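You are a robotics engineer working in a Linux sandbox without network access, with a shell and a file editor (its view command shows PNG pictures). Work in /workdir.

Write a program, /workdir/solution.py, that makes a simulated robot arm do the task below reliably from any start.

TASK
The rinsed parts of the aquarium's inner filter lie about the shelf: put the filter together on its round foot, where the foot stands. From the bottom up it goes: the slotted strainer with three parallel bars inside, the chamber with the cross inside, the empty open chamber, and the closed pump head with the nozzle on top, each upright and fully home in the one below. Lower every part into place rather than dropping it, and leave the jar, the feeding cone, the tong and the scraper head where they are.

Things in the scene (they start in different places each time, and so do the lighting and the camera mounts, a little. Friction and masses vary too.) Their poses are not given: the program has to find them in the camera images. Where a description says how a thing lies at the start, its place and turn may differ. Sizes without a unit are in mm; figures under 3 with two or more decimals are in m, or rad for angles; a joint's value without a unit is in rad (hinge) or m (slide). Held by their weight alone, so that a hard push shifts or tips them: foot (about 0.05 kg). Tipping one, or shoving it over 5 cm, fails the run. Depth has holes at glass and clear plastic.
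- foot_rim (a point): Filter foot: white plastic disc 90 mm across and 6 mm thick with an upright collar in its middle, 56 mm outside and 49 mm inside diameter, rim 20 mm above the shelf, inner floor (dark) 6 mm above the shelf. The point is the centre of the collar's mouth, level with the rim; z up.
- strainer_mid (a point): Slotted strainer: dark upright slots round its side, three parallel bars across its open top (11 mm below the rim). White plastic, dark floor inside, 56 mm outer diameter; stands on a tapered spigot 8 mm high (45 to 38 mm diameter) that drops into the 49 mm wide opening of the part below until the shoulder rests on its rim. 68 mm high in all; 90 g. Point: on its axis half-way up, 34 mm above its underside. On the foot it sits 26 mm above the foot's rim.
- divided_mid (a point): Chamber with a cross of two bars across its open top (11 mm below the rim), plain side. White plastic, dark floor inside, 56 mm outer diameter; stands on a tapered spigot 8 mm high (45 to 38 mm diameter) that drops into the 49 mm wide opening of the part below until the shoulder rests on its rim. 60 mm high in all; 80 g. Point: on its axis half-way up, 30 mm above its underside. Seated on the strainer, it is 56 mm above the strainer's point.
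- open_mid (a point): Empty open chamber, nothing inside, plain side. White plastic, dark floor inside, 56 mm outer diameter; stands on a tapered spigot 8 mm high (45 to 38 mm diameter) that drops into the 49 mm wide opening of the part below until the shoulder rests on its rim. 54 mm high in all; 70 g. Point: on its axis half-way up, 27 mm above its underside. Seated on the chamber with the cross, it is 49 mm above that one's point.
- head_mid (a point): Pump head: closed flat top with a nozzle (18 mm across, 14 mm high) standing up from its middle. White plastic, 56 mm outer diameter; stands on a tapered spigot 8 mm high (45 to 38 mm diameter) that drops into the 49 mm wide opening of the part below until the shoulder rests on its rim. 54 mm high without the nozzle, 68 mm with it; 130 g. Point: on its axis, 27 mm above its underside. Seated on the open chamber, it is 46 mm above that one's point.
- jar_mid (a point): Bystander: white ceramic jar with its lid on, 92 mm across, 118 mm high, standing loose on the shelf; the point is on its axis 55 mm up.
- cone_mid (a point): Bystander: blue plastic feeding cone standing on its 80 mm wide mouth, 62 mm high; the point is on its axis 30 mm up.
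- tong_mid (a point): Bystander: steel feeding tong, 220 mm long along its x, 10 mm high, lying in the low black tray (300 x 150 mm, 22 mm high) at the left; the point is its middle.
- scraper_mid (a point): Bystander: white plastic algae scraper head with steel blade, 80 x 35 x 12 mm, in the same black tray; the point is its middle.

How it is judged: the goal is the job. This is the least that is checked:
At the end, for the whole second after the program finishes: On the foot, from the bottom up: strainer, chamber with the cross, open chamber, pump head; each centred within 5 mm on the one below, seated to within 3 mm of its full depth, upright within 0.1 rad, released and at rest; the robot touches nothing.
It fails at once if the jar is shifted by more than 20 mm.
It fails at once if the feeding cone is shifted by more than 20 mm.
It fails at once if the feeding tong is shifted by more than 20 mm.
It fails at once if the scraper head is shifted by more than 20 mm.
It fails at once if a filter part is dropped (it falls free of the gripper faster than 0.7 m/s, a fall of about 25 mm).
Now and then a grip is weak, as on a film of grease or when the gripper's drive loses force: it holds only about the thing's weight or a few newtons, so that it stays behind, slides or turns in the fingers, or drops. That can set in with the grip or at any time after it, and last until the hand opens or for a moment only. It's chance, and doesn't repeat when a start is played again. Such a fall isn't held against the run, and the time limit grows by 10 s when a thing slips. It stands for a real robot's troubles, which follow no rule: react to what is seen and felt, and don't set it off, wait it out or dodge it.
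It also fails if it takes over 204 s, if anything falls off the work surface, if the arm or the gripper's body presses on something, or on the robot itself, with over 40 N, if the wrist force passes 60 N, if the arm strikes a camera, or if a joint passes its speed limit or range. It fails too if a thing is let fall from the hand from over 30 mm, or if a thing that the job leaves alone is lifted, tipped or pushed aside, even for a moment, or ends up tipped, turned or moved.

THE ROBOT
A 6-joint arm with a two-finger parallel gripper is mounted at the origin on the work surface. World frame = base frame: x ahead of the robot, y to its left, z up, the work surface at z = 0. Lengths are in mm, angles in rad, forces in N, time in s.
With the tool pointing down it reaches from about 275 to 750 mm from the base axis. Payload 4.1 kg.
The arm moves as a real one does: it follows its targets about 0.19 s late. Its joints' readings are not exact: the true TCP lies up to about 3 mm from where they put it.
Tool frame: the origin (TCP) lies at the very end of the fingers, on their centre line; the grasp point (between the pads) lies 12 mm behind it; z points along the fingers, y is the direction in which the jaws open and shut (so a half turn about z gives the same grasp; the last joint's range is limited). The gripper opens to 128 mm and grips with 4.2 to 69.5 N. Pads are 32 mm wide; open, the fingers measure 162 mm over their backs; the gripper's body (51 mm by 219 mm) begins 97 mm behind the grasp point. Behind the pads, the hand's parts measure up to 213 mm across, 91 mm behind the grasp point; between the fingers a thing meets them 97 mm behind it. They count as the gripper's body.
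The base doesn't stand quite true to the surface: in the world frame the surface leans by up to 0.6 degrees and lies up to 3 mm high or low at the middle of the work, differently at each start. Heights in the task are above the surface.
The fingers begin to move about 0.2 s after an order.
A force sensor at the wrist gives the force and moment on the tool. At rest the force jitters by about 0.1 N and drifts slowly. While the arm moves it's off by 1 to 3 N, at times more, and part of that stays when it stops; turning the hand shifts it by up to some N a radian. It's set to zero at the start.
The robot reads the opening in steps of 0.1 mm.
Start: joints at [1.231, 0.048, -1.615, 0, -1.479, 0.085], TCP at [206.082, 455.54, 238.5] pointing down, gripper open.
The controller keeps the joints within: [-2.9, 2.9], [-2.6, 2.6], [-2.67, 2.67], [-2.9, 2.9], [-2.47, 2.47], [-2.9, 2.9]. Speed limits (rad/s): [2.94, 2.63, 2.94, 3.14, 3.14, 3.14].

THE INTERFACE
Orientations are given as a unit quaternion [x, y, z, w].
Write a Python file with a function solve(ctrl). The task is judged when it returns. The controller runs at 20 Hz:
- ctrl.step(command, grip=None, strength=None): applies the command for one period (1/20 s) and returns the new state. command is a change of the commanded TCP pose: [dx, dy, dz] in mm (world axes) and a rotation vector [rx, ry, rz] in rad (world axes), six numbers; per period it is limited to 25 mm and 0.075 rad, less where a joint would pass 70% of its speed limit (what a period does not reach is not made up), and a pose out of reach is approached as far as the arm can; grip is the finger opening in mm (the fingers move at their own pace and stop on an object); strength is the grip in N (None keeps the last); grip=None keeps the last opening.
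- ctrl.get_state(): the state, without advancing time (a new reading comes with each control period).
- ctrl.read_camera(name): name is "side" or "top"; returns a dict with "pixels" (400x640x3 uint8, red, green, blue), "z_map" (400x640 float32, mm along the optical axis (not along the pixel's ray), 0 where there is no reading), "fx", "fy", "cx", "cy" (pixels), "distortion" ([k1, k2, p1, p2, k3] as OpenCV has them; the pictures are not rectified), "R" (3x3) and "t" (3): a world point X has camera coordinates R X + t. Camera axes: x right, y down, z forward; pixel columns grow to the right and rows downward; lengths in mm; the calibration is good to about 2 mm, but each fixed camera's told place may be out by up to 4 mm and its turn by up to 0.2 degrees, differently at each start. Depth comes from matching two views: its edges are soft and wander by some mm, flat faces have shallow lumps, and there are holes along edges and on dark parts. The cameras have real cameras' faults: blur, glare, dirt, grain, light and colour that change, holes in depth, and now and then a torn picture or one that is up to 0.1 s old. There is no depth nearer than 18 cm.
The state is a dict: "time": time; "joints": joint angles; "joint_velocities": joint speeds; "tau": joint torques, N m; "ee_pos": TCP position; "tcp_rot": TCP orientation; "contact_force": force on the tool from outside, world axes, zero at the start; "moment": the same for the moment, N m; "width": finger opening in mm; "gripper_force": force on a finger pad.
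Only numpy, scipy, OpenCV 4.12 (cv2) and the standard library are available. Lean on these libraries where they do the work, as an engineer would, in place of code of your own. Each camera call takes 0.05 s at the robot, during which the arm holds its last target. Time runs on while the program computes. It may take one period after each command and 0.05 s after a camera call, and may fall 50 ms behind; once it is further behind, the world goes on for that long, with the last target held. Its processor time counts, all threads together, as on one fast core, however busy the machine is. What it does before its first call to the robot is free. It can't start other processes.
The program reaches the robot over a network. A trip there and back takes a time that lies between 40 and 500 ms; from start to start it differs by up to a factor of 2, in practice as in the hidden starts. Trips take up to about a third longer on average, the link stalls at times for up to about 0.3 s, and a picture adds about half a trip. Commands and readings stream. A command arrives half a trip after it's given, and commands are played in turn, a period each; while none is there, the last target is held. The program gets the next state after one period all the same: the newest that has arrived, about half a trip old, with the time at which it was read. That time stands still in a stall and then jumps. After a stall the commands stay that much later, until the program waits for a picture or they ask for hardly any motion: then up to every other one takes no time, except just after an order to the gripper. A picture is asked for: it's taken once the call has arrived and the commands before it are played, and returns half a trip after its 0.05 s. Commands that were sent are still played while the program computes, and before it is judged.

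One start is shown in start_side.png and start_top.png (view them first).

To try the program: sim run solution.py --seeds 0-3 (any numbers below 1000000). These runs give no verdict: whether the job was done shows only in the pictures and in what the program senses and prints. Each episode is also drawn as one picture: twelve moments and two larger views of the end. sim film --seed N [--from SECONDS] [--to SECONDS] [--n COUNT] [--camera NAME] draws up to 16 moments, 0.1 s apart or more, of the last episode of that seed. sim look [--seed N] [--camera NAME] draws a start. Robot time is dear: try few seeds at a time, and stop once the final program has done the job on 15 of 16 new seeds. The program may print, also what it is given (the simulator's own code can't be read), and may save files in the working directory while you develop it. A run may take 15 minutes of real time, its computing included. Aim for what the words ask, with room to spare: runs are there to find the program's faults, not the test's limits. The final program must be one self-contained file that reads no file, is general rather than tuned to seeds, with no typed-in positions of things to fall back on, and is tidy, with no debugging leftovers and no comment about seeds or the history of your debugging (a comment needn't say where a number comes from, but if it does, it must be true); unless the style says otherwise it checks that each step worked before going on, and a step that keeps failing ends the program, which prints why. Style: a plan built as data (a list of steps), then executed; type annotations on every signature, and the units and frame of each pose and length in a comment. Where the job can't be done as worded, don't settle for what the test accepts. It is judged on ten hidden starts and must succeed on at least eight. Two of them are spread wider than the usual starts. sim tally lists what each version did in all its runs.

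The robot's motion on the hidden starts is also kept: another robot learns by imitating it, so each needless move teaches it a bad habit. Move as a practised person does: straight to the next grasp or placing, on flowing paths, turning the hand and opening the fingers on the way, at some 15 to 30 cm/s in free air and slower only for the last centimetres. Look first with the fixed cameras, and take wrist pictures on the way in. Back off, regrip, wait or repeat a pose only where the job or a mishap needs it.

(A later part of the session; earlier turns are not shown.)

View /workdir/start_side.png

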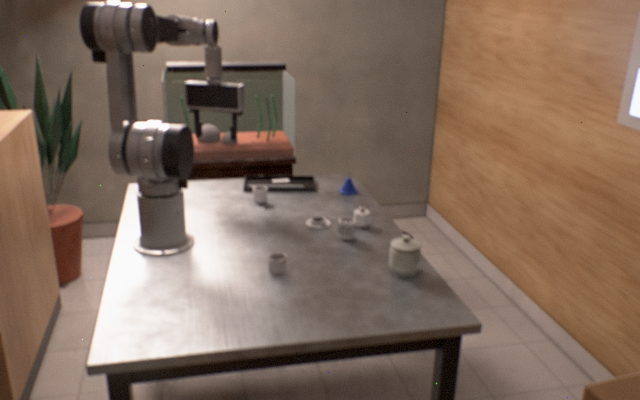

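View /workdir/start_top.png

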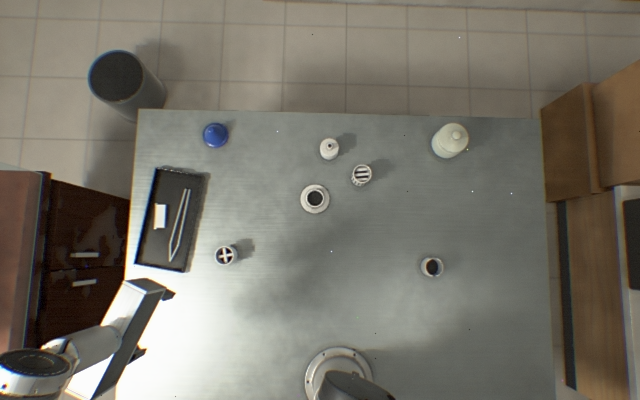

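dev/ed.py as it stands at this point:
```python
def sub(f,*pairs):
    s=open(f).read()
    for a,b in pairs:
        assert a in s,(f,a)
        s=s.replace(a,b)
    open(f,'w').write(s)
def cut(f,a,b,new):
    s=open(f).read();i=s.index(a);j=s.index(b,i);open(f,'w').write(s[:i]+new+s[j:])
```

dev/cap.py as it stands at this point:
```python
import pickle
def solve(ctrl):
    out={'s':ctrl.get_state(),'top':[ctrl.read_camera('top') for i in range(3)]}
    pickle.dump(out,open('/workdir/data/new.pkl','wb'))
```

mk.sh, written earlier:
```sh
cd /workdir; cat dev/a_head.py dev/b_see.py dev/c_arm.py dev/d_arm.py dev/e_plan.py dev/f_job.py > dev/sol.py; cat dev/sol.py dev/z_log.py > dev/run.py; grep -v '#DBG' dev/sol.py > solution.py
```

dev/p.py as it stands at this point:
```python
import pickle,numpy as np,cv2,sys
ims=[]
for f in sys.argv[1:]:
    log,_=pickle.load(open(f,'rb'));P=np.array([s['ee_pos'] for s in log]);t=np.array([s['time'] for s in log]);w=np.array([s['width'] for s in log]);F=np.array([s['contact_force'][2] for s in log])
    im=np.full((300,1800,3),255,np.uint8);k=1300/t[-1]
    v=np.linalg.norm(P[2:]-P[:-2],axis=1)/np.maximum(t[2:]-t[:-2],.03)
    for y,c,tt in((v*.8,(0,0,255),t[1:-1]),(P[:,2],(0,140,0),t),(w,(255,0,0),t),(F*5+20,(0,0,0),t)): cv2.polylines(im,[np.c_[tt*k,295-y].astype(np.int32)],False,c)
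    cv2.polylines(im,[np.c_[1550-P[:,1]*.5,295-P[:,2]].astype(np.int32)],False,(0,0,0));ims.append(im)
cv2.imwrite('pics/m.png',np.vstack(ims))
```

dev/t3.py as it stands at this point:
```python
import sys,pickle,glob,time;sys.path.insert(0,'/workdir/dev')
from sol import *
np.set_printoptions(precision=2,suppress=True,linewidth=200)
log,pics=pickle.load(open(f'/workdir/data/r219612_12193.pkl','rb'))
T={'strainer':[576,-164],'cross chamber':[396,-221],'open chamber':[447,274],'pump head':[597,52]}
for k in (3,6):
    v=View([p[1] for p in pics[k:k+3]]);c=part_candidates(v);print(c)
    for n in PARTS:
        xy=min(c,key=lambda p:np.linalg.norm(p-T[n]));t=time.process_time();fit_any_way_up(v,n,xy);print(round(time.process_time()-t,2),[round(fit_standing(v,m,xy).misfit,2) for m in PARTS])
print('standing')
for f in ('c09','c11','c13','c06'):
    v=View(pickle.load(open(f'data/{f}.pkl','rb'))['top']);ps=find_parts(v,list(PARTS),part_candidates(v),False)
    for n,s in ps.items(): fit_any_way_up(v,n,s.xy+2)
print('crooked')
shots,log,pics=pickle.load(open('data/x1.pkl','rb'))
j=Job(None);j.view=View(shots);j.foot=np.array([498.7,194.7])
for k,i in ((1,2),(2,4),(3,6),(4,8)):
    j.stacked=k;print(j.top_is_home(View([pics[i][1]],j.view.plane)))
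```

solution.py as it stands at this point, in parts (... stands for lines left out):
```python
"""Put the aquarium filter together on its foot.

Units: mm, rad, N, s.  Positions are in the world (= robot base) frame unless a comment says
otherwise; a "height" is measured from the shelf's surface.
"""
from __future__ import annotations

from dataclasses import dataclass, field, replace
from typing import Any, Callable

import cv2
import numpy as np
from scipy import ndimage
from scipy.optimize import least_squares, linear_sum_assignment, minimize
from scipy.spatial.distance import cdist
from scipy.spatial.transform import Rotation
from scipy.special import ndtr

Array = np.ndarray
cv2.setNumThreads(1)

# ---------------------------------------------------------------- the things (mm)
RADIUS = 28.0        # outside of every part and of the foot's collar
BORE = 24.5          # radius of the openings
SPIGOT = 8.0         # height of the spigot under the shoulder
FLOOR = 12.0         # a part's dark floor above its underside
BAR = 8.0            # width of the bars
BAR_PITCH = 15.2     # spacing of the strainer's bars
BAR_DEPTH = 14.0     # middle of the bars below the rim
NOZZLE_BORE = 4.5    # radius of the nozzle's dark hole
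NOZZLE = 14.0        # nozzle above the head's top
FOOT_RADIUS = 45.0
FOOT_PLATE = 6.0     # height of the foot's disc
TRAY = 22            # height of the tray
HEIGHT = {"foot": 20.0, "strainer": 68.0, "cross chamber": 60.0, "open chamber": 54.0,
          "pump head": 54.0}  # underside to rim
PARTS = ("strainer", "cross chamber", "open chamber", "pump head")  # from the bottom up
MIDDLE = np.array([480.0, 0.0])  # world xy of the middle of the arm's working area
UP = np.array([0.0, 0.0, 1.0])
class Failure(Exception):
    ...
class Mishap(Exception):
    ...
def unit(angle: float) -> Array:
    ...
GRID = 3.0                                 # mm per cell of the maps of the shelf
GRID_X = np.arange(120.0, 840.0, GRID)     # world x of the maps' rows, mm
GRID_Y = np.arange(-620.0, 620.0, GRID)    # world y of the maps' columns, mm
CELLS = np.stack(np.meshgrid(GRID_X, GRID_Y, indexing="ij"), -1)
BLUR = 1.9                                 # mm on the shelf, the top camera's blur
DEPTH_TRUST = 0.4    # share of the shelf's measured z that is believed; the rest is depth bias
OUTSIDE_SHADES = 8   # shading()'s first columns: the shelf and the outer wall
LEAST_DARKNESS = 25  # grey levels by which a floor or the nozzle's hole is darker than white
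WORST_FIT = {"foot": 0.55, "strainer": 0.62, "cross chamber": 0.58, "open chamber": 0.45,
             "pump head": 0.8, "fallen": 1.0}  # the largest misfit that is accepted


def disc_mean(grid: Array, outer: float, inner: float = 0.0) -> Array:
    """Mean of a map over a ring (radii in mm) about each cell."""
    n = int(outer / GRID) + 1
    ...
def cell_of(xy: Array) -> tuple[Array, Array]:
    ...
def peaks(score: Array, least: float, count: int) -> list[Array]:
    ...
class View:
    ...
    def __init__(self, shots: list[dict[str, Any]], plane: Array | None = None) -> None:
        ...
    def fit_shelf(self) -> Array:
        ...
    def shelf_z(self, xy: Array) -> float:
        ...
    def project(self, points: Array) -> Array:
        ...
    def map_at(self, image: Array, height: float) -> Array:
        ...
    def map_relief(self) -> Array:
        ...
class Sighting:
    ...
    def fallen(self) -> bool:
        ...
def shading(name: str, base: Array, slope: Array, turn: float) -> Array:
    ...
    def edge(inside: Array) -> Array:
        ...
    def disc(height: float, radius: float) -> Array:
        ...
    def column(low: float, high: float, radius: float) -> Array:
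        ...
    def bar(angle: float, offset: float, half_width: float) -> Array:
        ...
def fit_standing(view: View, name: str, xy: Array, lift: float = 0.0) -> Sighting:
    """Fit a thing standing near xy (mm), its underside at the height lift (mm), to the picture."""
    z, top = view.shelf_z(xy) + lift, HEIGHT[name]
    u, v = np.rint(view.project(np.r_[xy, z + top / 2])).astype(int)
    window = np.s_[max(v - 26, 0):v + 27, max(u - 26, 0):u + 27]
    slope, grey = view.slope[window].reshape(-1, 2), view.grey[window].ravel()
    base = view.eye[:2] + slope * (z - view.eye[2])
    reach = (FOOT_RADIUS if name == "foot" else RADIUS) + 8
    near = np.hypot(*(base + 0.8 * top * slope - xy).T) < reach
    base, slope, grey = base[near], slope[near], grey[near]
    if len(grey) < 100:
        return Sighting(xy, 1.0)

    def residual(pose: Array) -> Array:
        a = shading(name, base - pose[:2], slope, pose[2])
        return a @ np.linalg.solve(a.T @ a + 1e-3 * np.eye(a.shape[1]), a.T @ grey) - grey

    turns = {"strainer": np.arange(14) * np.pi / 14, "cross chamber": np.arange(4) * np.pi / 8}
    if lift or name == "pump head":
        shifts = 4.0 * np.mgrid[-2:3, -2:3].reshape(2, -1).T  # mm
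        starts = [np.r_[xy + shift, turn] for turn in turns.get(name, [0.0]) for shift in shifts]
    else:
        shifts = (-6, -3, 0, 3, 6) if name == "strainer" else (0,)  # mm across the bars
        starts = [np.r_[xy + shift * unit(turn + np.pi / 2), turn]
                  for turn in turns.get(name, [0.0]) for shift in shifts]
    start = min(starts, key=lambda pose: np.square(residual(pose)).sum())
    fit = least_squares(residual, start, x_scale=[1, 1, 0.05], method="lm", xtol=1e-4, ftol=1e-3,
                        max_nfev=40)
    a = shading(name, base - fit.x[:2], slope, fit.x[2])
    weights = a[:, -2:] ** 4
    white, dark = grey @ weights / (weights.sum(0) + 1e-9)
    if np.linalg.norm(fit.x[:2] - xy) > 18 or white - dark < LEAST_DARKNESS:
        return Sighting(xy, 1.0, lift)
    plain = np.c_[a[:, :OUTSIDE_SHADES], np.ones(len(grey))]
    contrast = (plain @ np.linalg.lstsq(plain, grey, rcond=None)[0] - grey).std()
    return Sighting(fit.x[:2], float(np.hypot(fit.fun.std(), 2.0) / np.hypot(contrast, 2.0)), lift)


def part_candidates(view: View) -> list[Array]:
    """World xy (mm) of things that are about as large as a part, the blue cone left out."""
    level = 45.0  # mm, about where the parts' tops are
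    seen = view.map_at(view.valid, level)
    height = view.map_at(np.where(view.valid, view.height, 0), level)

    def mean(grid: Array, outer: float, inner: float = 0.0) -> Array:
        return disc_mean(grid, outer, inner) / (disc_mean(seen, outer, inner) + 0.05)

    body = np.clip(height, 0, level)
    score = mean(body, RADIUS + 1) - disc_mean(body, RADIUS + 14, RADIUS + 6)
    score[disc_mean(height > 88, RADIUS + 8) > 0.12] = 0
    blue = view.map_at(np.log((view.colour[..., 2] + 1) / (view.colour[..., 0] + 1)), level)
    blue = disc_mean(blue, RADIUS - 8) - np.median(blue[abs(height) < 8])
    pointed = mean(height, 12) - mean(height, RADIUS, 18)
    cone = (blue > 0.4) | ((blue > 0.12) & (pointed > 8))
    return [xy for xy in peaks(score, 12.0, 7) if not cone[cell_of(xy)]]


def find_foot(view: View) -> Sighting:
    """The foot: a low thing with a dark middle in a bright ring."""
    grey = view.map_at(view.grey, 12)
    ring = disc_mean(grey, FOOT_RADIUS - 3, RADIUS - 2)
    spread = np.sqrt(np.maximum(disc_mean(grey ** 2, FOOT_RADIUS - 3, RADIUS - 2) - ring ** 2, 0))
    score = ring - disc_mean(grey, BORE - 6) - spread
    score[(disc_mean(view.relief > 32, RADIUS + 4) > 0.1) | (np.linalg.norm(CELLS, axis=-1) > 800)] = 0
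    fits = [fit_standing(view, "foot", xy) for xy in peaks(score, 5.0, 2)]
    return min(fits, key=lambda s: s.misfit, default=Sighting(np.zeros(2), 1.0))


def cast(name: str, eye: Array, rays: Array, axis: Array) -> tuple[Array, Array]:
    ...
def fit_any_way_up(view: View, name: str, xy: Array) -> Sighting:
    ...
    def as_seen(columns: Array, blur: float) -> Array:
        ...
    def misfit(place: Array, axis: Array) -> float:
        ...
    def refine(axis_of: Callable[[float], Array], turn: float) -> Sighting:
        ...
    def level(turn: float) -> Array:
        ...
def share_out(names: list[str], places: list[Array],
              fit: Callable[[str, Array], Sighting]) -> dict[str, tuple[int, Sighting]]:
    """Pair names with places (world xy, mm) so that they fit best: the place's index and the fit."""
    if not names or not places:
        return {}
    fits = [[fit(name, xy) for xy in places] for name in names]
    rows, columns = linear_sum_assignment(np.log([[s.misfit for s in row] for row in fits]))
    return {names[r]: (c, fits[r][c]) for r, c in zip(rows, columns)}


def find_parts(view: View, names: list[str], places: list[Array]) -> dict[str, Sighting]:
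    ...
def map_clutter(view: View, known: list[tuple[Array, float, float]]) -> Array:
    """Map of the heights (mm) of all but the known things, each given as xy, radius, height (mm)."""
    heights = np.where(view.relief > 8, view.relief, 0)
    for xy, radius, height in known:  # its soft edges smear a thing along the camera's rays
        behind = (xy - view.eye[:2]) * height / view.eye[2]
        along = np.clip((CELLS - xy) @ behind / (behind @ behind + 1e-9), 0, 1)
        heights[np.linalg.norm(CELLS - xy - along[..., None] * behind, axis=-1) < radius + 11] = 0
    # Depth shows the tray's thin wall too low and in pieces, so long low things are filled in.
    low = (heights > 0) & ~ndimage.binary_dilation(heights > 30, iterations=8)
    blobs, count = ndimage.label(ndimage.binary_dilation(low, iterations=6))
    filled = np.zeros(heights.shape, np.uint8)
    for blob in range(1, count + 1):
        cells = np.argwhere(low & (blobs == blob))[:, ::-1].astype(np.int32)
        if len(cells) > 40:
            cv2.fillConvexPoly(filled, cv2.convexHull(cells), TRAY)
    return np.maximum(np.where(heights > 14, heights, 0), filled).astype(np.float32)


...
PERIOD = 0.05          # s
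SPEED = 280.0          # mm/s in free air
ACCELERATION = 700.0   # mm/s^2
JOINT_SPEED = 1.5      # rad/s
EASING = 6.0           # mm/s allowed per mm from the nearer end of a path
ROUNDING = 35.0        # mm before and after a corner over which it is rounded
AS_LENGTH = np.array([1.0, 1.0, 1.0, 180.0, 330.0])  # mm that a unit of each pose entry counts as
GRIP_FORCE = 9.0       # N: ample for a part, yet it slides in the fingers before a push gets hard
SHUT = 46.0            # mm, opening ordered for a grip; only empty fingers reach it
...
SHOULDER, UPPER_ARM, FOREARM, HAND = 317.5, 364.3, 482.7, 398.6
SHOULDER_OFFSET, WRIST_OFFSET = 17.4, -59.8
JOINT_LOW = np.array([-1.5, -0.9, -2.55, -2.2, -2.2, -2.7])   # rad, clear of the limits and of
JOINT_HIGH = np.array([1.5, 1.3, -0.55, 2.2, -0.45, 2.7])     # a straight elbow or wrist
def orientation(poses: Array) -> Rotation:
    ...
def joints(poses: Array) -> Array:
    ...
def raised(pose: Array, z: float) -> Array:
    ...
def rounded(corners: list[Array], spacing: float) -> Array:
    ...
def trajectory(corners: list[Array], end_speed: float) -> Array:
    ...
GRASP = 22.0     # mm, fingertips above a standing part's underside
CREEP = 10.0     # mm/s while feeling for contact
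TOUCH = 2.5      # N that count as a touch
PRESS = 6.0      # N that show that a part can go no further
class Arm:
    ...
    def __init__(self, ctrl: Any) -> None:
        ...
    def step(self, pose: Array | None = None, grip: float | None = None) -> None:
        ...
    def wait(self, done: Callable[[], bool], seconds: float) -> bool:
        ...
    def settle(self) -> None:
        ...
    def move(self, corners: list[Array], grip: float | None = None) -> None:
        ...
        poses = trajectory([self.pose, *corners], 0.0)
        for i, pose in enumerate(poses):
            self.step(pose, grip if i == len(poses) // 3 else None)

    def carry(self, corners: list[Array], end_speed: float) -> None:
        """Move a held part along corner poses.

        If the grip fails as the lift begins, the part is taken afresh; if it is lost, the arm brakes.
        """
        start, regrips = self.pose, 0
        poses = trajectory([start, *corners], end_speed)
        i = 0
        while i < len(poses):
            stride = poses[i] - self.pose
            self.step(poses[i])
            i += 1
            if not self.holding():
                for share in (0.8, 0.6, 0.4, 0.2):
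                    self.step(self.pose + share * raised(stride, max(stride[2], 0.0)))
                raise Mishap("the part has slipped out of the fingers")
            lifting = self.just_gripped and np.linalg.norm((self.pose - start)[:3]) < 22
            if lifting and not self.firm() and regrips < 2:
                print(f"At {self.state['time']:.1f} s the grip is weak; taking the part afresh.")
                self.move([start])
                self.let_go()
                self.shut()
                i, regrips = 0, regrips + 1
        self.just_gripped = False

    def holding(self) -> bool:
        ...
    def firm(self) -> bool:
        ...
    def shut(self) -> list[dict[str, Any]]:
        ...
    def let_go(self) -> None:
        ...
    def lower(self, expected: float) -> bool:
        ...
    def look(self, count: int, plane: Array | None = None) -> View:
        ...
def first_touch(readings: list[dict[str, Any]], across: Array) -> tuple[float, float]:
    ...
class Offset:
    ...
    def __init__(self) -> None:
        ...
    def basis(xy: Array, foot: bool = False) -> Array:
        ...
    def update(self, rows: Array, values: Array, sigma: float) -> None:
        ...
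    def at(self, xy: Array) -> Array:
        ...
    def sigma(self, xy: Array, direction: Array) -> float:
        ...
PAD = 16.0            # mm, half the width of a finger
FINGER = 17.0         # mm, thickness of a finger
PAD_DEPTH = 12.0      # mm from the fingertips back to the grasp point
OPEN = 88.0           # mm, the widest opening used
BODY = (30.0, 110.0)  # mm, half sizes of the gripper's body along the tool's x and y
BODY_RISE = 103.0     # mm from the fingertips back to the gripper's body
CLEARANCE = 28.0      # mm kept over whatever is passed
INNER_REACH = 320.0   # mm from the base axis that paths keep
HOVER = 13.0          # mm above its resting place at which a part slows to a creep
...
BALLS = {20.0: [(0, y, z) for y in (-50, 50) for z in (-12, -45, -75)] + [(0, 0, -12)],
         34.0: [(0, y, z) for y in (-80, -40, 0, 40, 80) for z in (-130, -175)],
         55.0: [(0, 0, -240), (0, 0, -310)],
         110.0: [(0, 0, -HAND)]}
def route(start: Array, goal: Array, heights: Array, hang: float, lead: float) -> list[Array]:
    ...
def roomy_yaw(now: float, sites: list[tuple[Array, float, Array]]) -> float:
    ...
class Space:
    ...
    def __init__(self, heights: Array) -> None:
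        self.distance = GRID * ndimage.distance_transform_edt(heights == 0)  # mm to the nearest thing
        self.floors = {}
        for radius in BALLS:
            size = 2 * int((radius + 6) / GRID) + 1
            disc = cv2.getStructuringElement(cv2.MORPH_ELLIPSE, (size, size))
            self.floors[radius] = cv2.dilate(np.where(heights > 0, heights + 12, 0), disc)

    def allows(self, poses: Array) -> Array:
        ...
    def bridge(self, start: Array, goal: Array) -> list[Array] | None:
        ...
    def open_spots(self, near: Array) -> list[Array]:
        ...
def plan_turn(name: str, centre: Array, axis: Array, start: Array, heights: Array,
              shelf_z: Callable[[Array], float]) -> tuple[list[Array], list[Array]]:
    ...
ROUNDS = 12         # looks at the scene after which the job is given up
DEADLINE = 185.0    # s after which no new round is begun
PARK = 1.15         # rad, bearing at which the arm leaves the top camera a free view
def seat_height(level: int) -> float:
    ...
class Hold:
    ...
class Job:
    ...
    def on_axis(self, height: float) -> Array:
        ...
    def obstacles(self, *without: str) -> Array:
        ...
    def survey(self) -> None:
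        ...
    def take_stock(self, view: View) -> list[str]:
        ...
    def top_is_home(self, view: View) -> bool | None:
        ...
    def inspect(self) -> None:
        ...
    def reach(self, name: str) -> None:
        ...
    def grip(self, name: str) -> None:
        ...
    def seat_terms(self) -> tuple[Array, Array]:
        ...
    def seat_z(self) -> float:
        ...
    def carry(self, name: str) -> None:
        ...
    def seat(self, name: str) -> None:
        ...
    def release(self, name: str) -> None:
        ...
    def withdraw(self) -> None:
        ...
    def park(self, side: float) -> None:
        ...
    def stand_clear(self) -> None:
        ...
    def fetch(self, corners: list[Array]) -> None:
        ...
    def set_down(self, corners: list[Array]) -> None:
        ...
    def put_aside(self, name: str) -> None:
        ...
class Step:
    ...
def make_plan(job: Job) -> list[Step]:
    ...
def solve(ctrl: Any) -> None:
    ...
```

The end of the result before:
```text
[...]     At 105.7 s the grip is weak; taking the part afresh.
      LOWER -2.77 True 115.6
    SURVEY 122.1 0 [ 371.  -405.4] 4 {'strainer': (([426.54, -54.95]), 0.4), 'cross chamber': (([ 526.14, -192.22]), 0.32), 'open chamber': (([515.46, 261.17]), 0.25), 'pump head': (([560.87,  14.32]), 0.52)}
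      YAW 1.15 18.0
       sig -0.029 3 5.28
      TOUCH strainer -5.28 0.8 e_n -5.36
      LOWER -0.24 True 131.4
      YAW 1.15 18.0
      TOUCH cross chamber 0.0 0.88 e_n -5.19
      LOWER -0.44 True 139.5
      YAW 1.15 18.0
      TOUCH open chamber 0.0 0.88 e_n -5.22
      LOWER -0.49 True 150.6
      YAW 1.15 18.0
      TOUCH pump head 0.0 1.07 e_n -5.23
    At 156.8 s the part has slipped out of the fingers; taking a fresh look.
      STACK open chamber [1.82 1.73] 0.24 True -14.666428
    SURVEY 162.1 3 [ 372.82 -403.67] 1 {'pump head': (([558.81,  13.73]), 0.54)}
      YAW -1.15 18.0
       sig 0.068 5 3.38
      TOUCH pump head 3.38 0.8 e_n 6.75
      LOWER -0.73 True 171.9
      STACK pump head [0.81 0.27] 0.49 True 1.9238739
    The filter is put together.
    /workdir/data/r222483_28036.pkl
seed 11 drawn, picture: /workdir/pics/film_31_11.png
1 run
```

```bash
cd /workdir; python3 - <<'E'
import sys;sys.path.insert(0,'dev')
from ed import *
sub('dev/b_see.py',('"strainer": 0.62','"strainer": 0.7'),
("    score[(disc_mean(view.relief > 32, RADIUS + 4) > 0.1) | (np.linalg.norm(CELLS, axis=-1) > 800)] = 0\n","    score[disc_mean(view.relief > 32, RADIUS + 4) > 0.1] = 0\n    score[np.linalg.norm(CELLS, axis=-1) > 800] = 0  # out of reach\n"),
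("Pair names with places (world xy, mm) so that they fit best: the place's index and the fit.","The best pairing of names with places (world xy, mm): each place's index and fit."),
("Map of the heights (mm) of all but the known things, each given as xy, radius, height (mm).","Map of the heights (mm) of all but the known things, given as xy, radius, height (mm)."),
("        return Sighting(xy, 1.0)\n\n    def residual","        return Sighting(xy, 1.0, lift)\n\n    def residual"))
sub('dev/d_arm.py',("If the grip fails as the lift begins, the part is taken afresh; if it is lost, the arm brakes.","If the grip fails as the lift begins, the part is taken afresh; if it is lost, brake."))
sub('dev/e_plan.py',("  # mm to the nearest thing","  # mm to any thing"))
sub('dev/a_head.py',("RADIUS = 28.0        # outside of","RADIUS = 28.0        # outer radius of"),
('''shelf's surface.
"""''','''shelf's surface.

The top camera finds the foot and the parts, and a plan (a list of steps) is made and played.  The
camera and the arm disagree by some mm, more than a spigot forgives, so each grip measures the
difference by which finger touches first.  Seating is checked by force and depth, and the finished
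stack by eye.  After a mishap the arm stands clear, looks again and plans afresh.
"""'''))
E
sh dev/mk.sh; awk 'length>100{print FILENAME": "FNR}' solution.py; python3 - <<'E'
import ast,re
src=open('/workdir/solution.py').read();t=ast.parse(src)
for n in ast.walk(t):
    if isinstance(n,ast.FunctionDef) and (n.returns is None or any(a.annotation is None and a.arg!='self' for a in n.args.args)): print('ann',n.name)
    if isinstance(n,ast.FunctionDef) and len(re.findall(r'\b'+n.name+r'\b',src))<2: print('unused',n.name)
for c in set(re.findall(r'^([A-Z_]+) =',src,re.M)):
    if len(re.findall(r'\b'+c+r'\b',src))<2: print('unused',c)
E
sed -n 512,680p solution.py; sim run solution.py --seeds 100-107
```

```text
    def __init__(self, ctrl: Any) -> None:
        self.ctrl = ctrl
        self.state = ctrl.get_state()
        self.readings = [self.state]
        x_axis = Rotation.from_quat(self.state["tcp_rot"]).apply([1, 0, 0])
        self.pose = np.r_[self.state["ee_pos"], np.arctan2(x_axis[1], x_axis[0]), 0.0]
        self.opening = float(self.state["width"])  # mm, as last ordered
        self.just_gripped = False                  # the part in the fingers has not been moved yet

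    def step(self, pose: Array | None = None, grip: float | None = None) -> None:
        """Order a pose and a finger opening (mm) for one period; None keeps the last."""
        pose = self.pose if pose is None else pose
        turn = (orientation(pose) * orientation(self.pose).inv()).as_rotvec()
        self.state = self.ctrl.step(np.r_[pose[:3] - self.pose[:3], turn], grip, GRIP_FORCE)
        self.pose, self.opening = np.array(pose, float), self.opening if grip is None else grip
        self.readings.append(self.state)

    def wait(self, done: Callable[[], bool], seconds: float) -> bool:
        """Hold still until done(), for some seconds at most; tells whether it came about."""
        for _ in range(int(seconds / PERIOD)):
            if done():
                return True
            self.step()
        return done()

    def settle(self) -> None:
        """Wait until the readings show the arm at rest after the last order."""
        start = self.state["time"]
        self.wait(lambda: self.state["time"] - start > 0.5 and np.ptp(
            [s["ee_pos"] for s in self.readings[-5:]], axis=0).max() < 0.3, 2.0)

    def move(self, corners: list[Array], grip: float | None = None) -> None:
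        """Move the empty hand along corner poses; the fingers go to grip (mm) on the way."""
        poses = trajectory([self.pose, *corners], 0.0)
        for i, pose in enumerate(poses):
            self.step(pose, grip if i == len(poses) // 3 else None)

    def carry(self, corners: list[Array], end_speed: float) -> None:
        """Move a held part along corner poses.

        If the grip fails as the lift begins, the part is taken afresh; if it is lost, brake.
        """
        start, regrips = self.pose, 0
        poses = trajectory([start, *corners], end_speed)
        i = 0
        while i < len(poses):
            stride = poses[i] - self.pose
            self.step(poses[i])
            i += 1
            if not self.holding():
                for share in (0.8, 0.6, 0.4, 0.2):
                    self.step(self.pose + share * raised(stride, max(stride[2], 0.0)))
                raise Mishap("the part has slipped out of the fingers")
            lifting = self.just_gripped and np.linalg.norm((self.pose - start)[:3]) < 22
            if lifting and not self.firm() and regrips < 2:
                print(f"At {self.state['time']:.1f} s the grip is weak; taking the part afresh.")
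                self.move([start])
                self.let_go()
                self.shut()
                i, regrips = 0, regrips + 1
        self.just_gripped = False

    def holding(self) -> bool:
        return bool(self.state["width"] > SHUT + 4)

    def firm(self) -> bool:
        return bool(self.state["gripper_force"] > 0.9 * GRIP_FORCE)

    def shut(self) -> list[dict[str, Any]]:
        """Shut the fingers gently on a standing or lying part; returns the readings meanwhile."""
        first = len(self.readings)
        for width in [*np.arange(self.opening - 1.5, 2 * RADIUS - 3, -1.5), SHUT]:
            self.step(grip=float(width))
        self.wait(lambda: self.state["gripper_force"] > 1.5 or not self.holding(), 2.0)
        if not self.holding() or self.state["width"] > 2 * RADIUS + 14:
            raise Mishap("the fingers did not shut round the part")
        self.pose = np.r_[self.state["ee_pos"], self.pose[3:]]
        self.just_gripped = True
        return self.readings[first:]

    def let_go(self) -> None:
        self.step(grip=2 * RADIUS + 18)
        if not self.wait(lambda: self.state["width"] > 2 * RADIUS + 5, 2.0):
            raise Failure("the fingers do not open")

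    def lower(self, expected: float) -> bool:
        """Creep down until the held part is stopped; tells whether it came to rest cleanly.

        That is: near the TCP z expected (mm), and without a touch well above it.
        """
        free = np.median([s["contact_force"][2] for s in self.readings[-20:]])
        clean = True
        for floor in (expected - 2.0, expected - 7.0):  # a first floor bounds the overshoot
            for _ in range(max(int((self.pose[2] - floor) / (CREEP * PERIOD)), 0) + 14):
                self.step(raised(self.pose, max(self.pose[2] - CREEP * PERIOD, floor)))
                if not self.holding():
                    raise Mishap("the part has slipped out of the fingers")
                z, push = self.state["ee_pos"][2], self.state["contact_force"][2] - free
                if z - self.pose[2] > 12:  # the readings are still those of the fast approach
                    continue
                clean &= not (push > TOUCH and z > expected + SPIGOT / 2)
                if push > PRESS:
                    self.step(raised(self.pose, z - 0.3))
                    return bool(clean and z > expected - SPIGOT / 2)
        return False

    def look(self, count: int, plane: Array | None = None) -> View:
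        """Take pictures with the top camera."""
        view = View([self.ctrl.read_camera("top") for _ in range(count)], plane)
        self.state = self.ctrl.get_state()
        return view


def first_touch(readings: list[dict[str, Any]], across: Array) -> tuple[float, float]:
    """How far (mm) along across a part stood from the fingers' middle, and the uncertainty (mm).

    The opening at the first touch gives the distance, the moment on the wrist gives the side.
    """
    pad = np.array([s["gripper_force"] for s in readings])
    width = np.array([s["width"] for s in readings])
    push = np.array([s["moment"] for s in readings])[:, :2] @ [across[1], -across[0]]  # N m
    first = int(np.argmax(pad > 0.01))
    if first < 3:
        return 0.0, 10.0
    distance = max((width[first - 1] + width[first]) / 2 - width[-1], 0.0) / 2
    pushing = (pad > 0.01) & (pad < 1.0) & (width > width[-1] + 0.5)
    side = 0.0
    if pushing.any():
        signal = push[pushing].mean() - push[max(first - 4, 0):first].mean()
        typical, noise = 0.03, 0.008  # N m
        side = np.tanh(signal * typical / (noise ** 2 * (1 + 1 / pushing.sum())))
    return float(distance * side), float(np.hypot(distance * np.sqrt(1 - side ** 2), 0.8))


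class Offset:
    """Kalman filter for the shift (mm) from the camera's xy of a place to the arm's xy of it.

    Its state is a constant shift, four terms that grow across the shelf, and a shift at the foot.
    """

    def __init__(self) -> None:
        self.x = np.zeros(8)
        self.cov = np.diag(np.square([4.5, 4.5, 0.003, 0.003, 0.002, 0.002, 1.0, 1.0]))

    @staticmethod
    def basis(xy: Array, foot: bool = False) -> Array:
        x, y = xy - MIDDLE
        return np.array([[1, 0, x, -y, x, y, foot, 0], [0, 1, y, x, -y, x, 0, foot]], float)

    def update(self, rows: Array, values: Array, sigma: float) -> None:
        """Take in that rows @ state was measured as values (mm), to within sigma (mm)."""
        spread = rows @ self.cov @ rows.T + sigma ** 2 * np.eye(len(rows))
        gain = self.cov @ rows.T @ np.linalg.inv(spread)
        self.x = self.x + gain @ (values - rows @ self.x)
        self.cov = self.cov - gain @ rows @ self.cov

    def at(self, xy: Array) -> Array:
        """The best estimate of the shift (mm) at a place."""
        return self.basis(xy) @ self.x

    def sigma(self, xy: Array, direction: Array) -> float:
        """Uncertainty (mm) of the shift at a place, along a direction."""
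        row = direction @ self.basis(xy)
        return float(np.sqrt(row @ self.cov @ row))


# ---------------------------------------------------------------- planning motions
PAD = 16.0            # mm, half the width of a finger
FINGER = 17.0         # mm, thickness of a finger
seed 100: ran (46.24 s, 0.39 s of it while the program computed)
  peaks (forces smoothed over 0.04 s; joint_speed as a share of its limit): {'wrist_N': 17.15, 'joint_speed': 0.24}
  printed:
    At 16.4 s the grip is weak; taking the part afresh.
    The filter is put together.
seed 101: ran (43.3 s, 0.42 s of it while the program computed)
  peaks (forces smoothed over 0.04 s; joint_speed as a share of its limit): {'wrist_N': 20.43, 'joint_speed': 0.22}
  printed:
    At 24.6 s the grip is weak; taking the part afresh.
    The filter is put together.
seed 102: ran (38.13 s, 0.42 s of it while the program computed)
  peaks (forces smoothed over 0.04 s; joint_speed as a share of its limit): {'wrist_N': 21.45, 'joint_speed': 0.32}
  printed:
    The filter is put together.
seed 103: ran (43.98 s, 0.4 s of it while the program computed)
  peaks (forces smoothed over 0.04 s; joint_speed as a share of its limit): {'wrist_N': 19.01, 'joint_speed': 0.27}
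  printed:
    The filter is put together.
seed 104: ran (37.75 s, 0.41 s of it while the program computed)
  peaks (forces smoothed over 0.04 s; joint_speed as a share of its limit): {'wrist_N': 20.03, 'joint_speed': 0.34}
  printed:
    The filter is put together.
seed 105: ran (40.26 s, 0.38 s of it while the program computed)
  peaks (forces smoothed over 0.04 s; joint_speed as a share of its limit): {'wrist_N': 18.51, 'joint_speed': 0.27}
  printed:
    At 15.5 s the grip is weak; taking the part afresh.
    The filter is put together.
seed 106: ran (37.44 s, 0.32 s of it while the program computed)
  peaks (forces smoothed over 0.04 s; joint_speed as a share of its limit): {'wrist_N': 20.09, 'joint_speed': 0.29}
  printed:
    The filter is put together.
seed 107: ran (38.58 s, 0.43 s of it while the program computed)
  peaks (forces smoothed over 0.04 s; joint_speed as a share of its limit): {'wrist_N': 19.64, 'joint_speed': 0.18}
  printed:
    The filter is put together.
seed 100 drawn, picture: /workdir/pics/film_39_100.png
seed 101 drawn, picture: /workdir/pics/film_39_101.png
seed 102 drawn, picture: /workdir/pics/film_39_102.png
seed 103 drawn, picture: /workdir/pics/film_39_103.png
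seed 104 drawn, picture: /workdir/pics/film_39_104.png
seed 105 drawn, picture: /workdir/pics/film_39_105.png
seed 106 drawn, picture: /workdir/pics/film_39_106.png
seed 107 drawn, picture: /workdir/pics/film_39_107.png
8 run
```

```bash
cd /workdir; sim run solution.py --seeds 108-115 | grep -v drawn; cat > dev/m.py <<'E'
import cv2,glob,sys,numpy as np,os
ims=[]
for s in range(int(sys.argv[1]),int(sys.argv[2])+1):
    f=max(glob.glob(f'pics/film_*_{s}.png'),key=os.path.getmtime);im=cv2.imread(f)
    a=cv2.resize(im[810:1020,810:1050],None,fx=1.9,fy=1.9,interpolation=2);cv2.putText(a,str(s),(5,20),0,.7,(0,255,255),2);ims.append(a)
cv2.imwrite('pics/m.png',np.vstack([np.hstack(ims[i:i+4]) for i in range(0,len(ims),4)]))
E
python3 dev/m.py 100 115; sim tally | tail -4
```

View /workdir/pics/m.png

```text
seed 108: ran (43.84 s, 0.41 s of it while the program computed)
  peaks (forces smoothed over 0.04 s; joint_speed as a share of its limit): {'wrist_N': 21.13, 'joint_speed': 0.24}
  printed:
    The filter is put together.
seed 109: ran (45.67 s, 0.5 s of it while the program computed)
  peaks (forces smoothed over 0.04 s; joint_speed as a share of its limit): {'wrist_N': 18.28, 'joint_speed': 0.24}
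  printed:
    The filter is put together.
seed 110: ran (10.83 s, 0.88 s of it while the program computed)
  peaks (forces smoothed over 0.04 s; joint_speed as a share of its limit): {'wrist_N': 0.88, 'joint_speed': 0.28}
  printed:
    Stopped: cannot find the open chamber.
seed 111: ran (9.8 s, 0.91 s of it while the program computed)
  peaks (forces smoothed over 0.04 s; joint_speed as a share of its limit): {'wrist_N': 0.98, 'joint_speed': 0.28}
  printed:
    Stopped: cannot find the open chamber.
seed 112: ran (43.13 s, 0.52 s of it while the program computed)
  peaks (forces smoothed over 0.04 s; joint_speed as a share of its limit): {'wrist_N': 19.57, 'joint_speed': 0.24}
  printed:
    The filter is put together.
seed 113: ran (39.5 s, 0.42 s of it while the program computed)
  peaks (forces smoothed over 0.04 s; joint_speed as a share of its limit): {'wrist_N': 18.66, 'joint_speed': 0.28}
  printed:
    The filter is put together.
seed 114: ran (9.65 s, 0.89 s of it while the program computed)
  peaks (forces smoothed over 0.04 s; joint_speed as a share of its limit): {'wrist_N': 0.88, 'joint_speed': 0.28}
  printed:
    Stopped: cannot find the open chamber.
seed 115: ran (38.99 s, 0.39 s of it while the program computed)
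  peaks (forces smoothed over 0.04 s; joint_speed as a share of its limit): {'wrist_N': 20.76, 'joint_speed': 0.2}
  printed:
    The filter is put together.
8 run
version 11, dev/run3.py: 1 runs, on seeds 11; peak wrist force 17 N, highest fall 0 mm, largest shift of a thing to be left alone 0 mm
version 12, dev/run3.py: 2 runs, on seeds 11-12; peak wrist force 19 N, highest fall 0 mm, largest shift of a thing to be left alone 0 mm
version 13, dev/run3.py: 1 runs, on seeds 11; peak wrist force 17 N, highest fall 0 mm, largest shift of a thing to be left alone 0 mm
version 14, solution.py as it stands: 16 runs, on seeds 100-115; peak wrist force 21 N, highest fall 0 mm, largest shift of a thing to be left alone 0 mm
```

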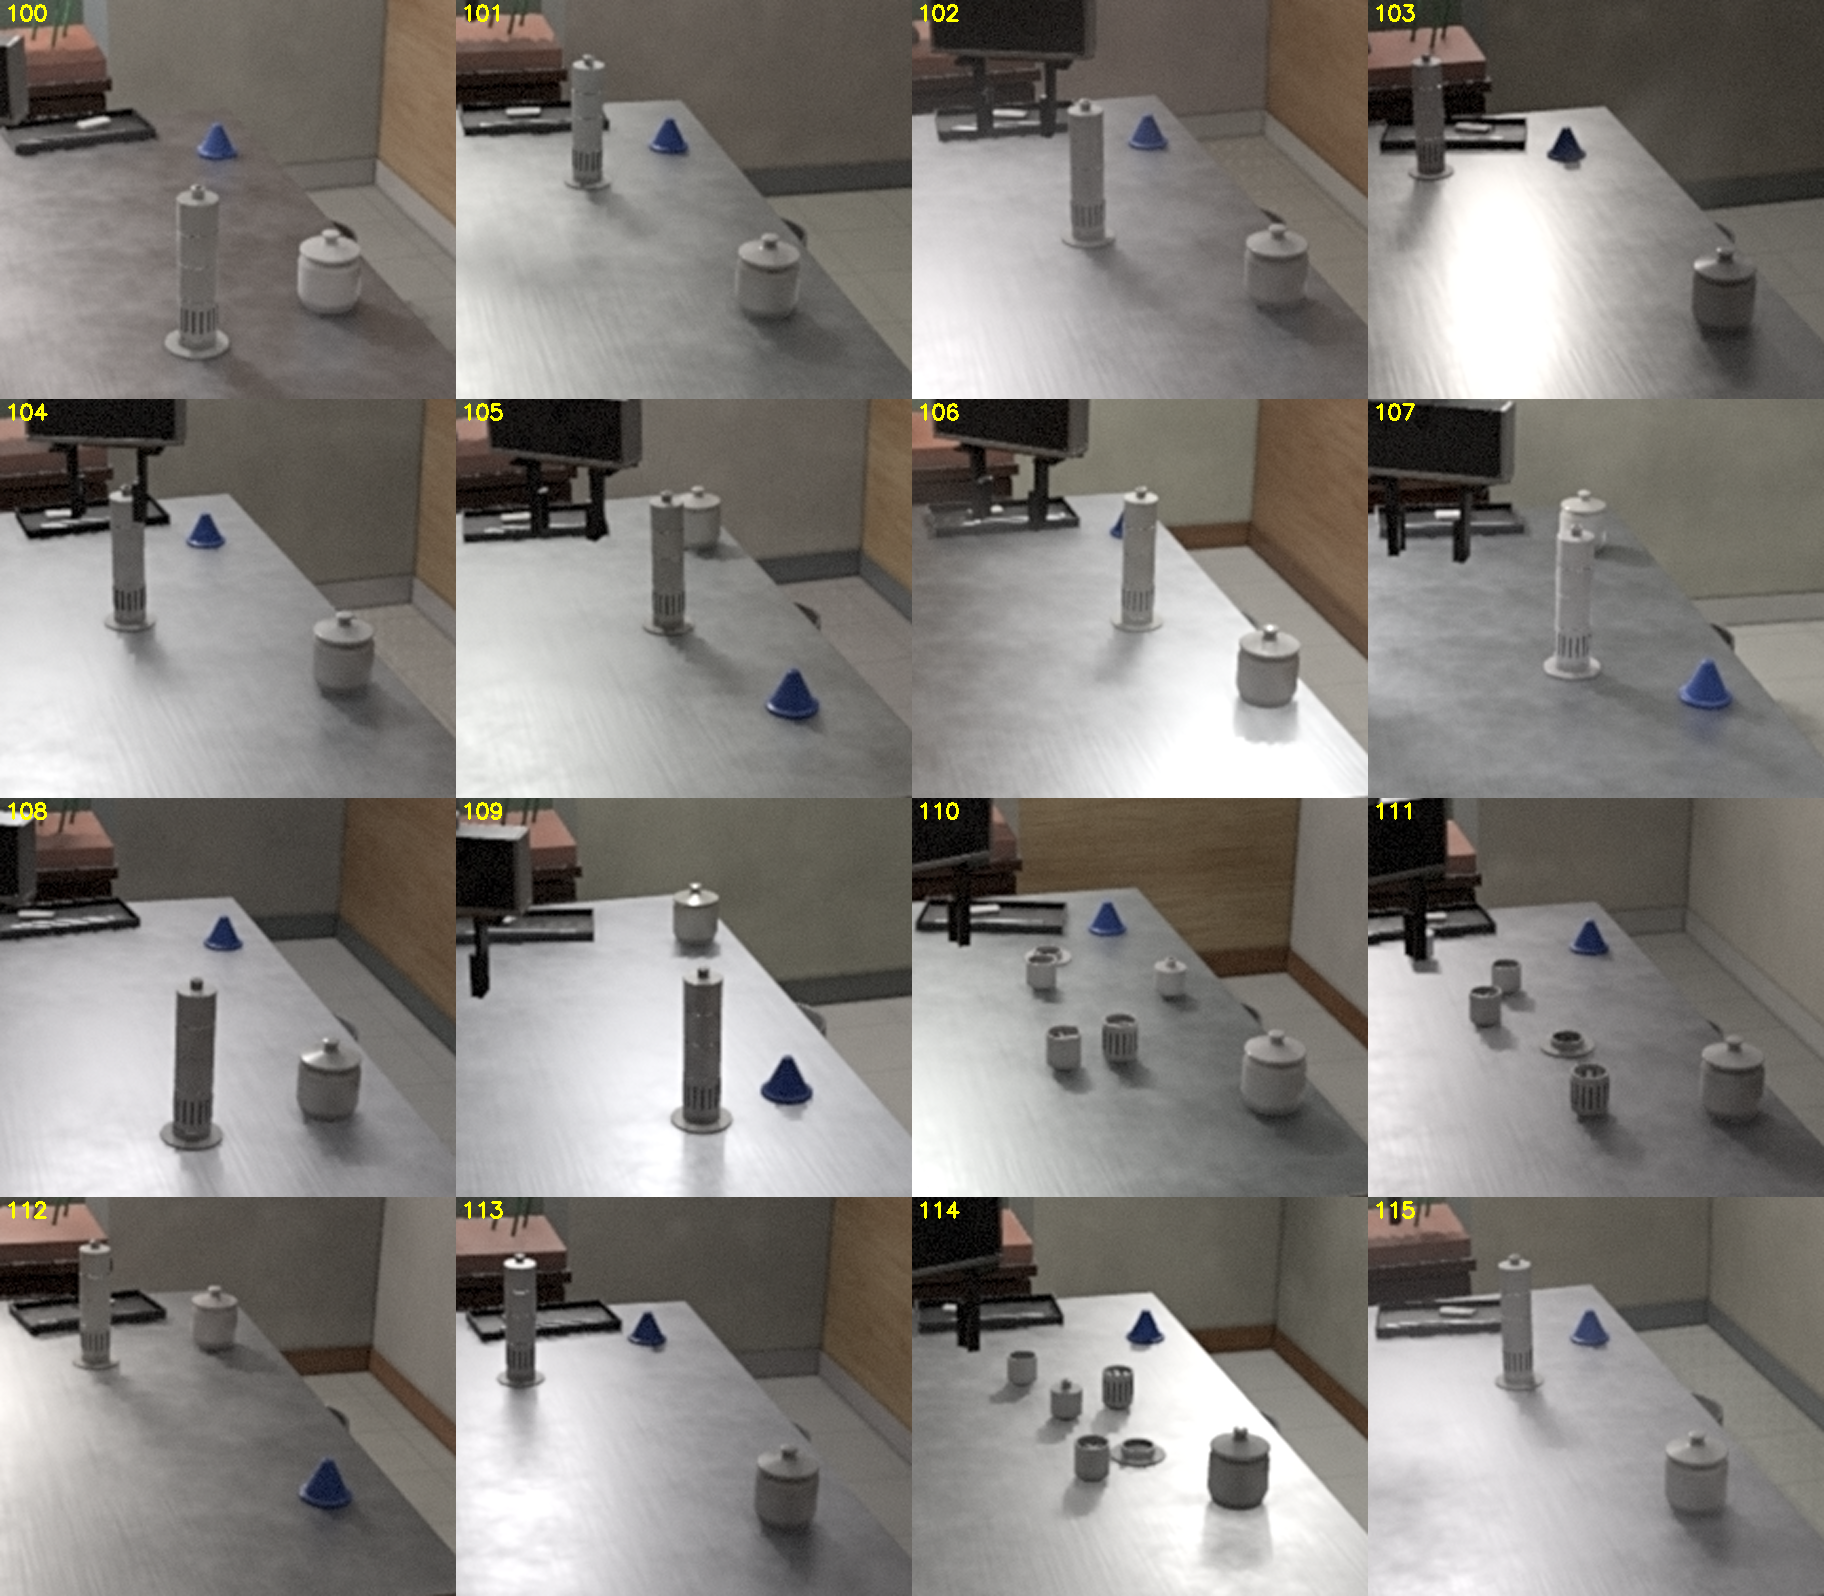

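```bash
cd /workdir; for s in 110 111 114; do sim run dev/cap.py --seeds $s | head -1; mv data/new.pkl data/c$s.pkl; done
cat > dev/t6.py <<'E'
import sys,pickle,glob;sys.path.insert(0,'/workdir/dev')
import sol
from sol import *
np.set_printoptions(precision=2,suppress=True,linewidth=200)
src=open('dev/sol.py').read().replace("    return [xy for xy in peaks(score, 12.0","    print([(p.tolist(),*(round(float(a[cell_of(p)]),2) for a in (score,blue,pointed))) for p in peaks(score,5,7)])\n    return [xy for xy in peaks(score, 12.0");exec(src,sol.__dict__)
ims=[]
for s in (110,111,114):
    v=sol.View(pickle.load(open(f'data/c{s}.pkl','rb'))['top']);c=sol.part_candidates(v)
    print([[round(sol.fit_standing(v,n,xy).misfit,2) for n in PARTS] for xy in c]);sl=np.s_[110:300,170:490]
    h=cv2.applyColorMap(np.clip((v.height+10)*255/90,0,255).astype(np.uint8),cv2.COLORMAP_TURBO);h[~v.valid]=0
    ims.append(cv2.resize(np.hstack([v.colour[sl][...,::-1].astype(np.uint8),h[sl]]),None,fx=2.8,fy=2.8,interpolation=0))
cv2.imwrite('pics/m.png',np.vstack(ims))
E
python3 dev/t6.py
```

View /workdir/pics/m.png

```text
seed 110: ran (2.78 s)
seed 111: ran (2.43 s)
seed 114: ran (2.38 s)
[([699.0, 40.0], 37.12, -0.07, 14.51), ([546.0, -197.0], 35.31, -0.05, -10.3), ([450.0, -203.0], 31.46, -0.05, -1.83), ([669.0, 385.0], 27.68, 0.81, 19.32), ([483.0, 121.0], 18.92, 0.07, -12.52), ([693.0, -362.0], 8.83, -0.01, 8.84)]
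[[1.0, 1.0, 1.0, 0.55], [0.39, 0.8, 0.87, 0.92], [1.0, 0.28, 0.84, 1.0], [1.0, 1.0, 0.2, 0.73]]
[([381.0, 364.0], 39.02, -0.02, 11.4), ([528.0, -350.0], 32.57, -0.1, -12.42), ([444.0, 16.0], 27.12, -0.14, 4.01), ([714.0, 331.0], 24.53, 0.9, 18.65), ([507.0, 157.0], 20.17, -0.06, -10.53), ([705.0, -356.0], 9.3, 0.03, 5.79), ([426.0, 562.0], 5.07, 0.13, 5.49)]
[[1.0, 1.0, 1.0, 0.65], [0.49, 0.74, 0.8, 1.0], [0.82, 0.28, 0.84, 1.0], [1.0, 1.0, 0.2, 0.71]]
[([486.0, 7.0], 38.01, -0.02, 16.77), ([585.0, 31.0], 36.53, -0.06, -9.58), ([477.0, -230.0], 30.6, -0.08, -3.15), ([714.0, 349.0], 26.83, 0.58, 18.65), ([441.0, 172.0], 18.83, -0.21, -9.73), ([651.0, -308.0], 8.64, 0.04, 10.17), ([378.0, 559.0], 6.42, 0.16, 5.58)]
[[1.0, 1.0, 1.0, 0.54], [0.48, 0.79, 0.86, 1.0], [0.75, 0.35, 0.81, 1.0], [1.0, 1.0, 0.2, 0.62]]
```

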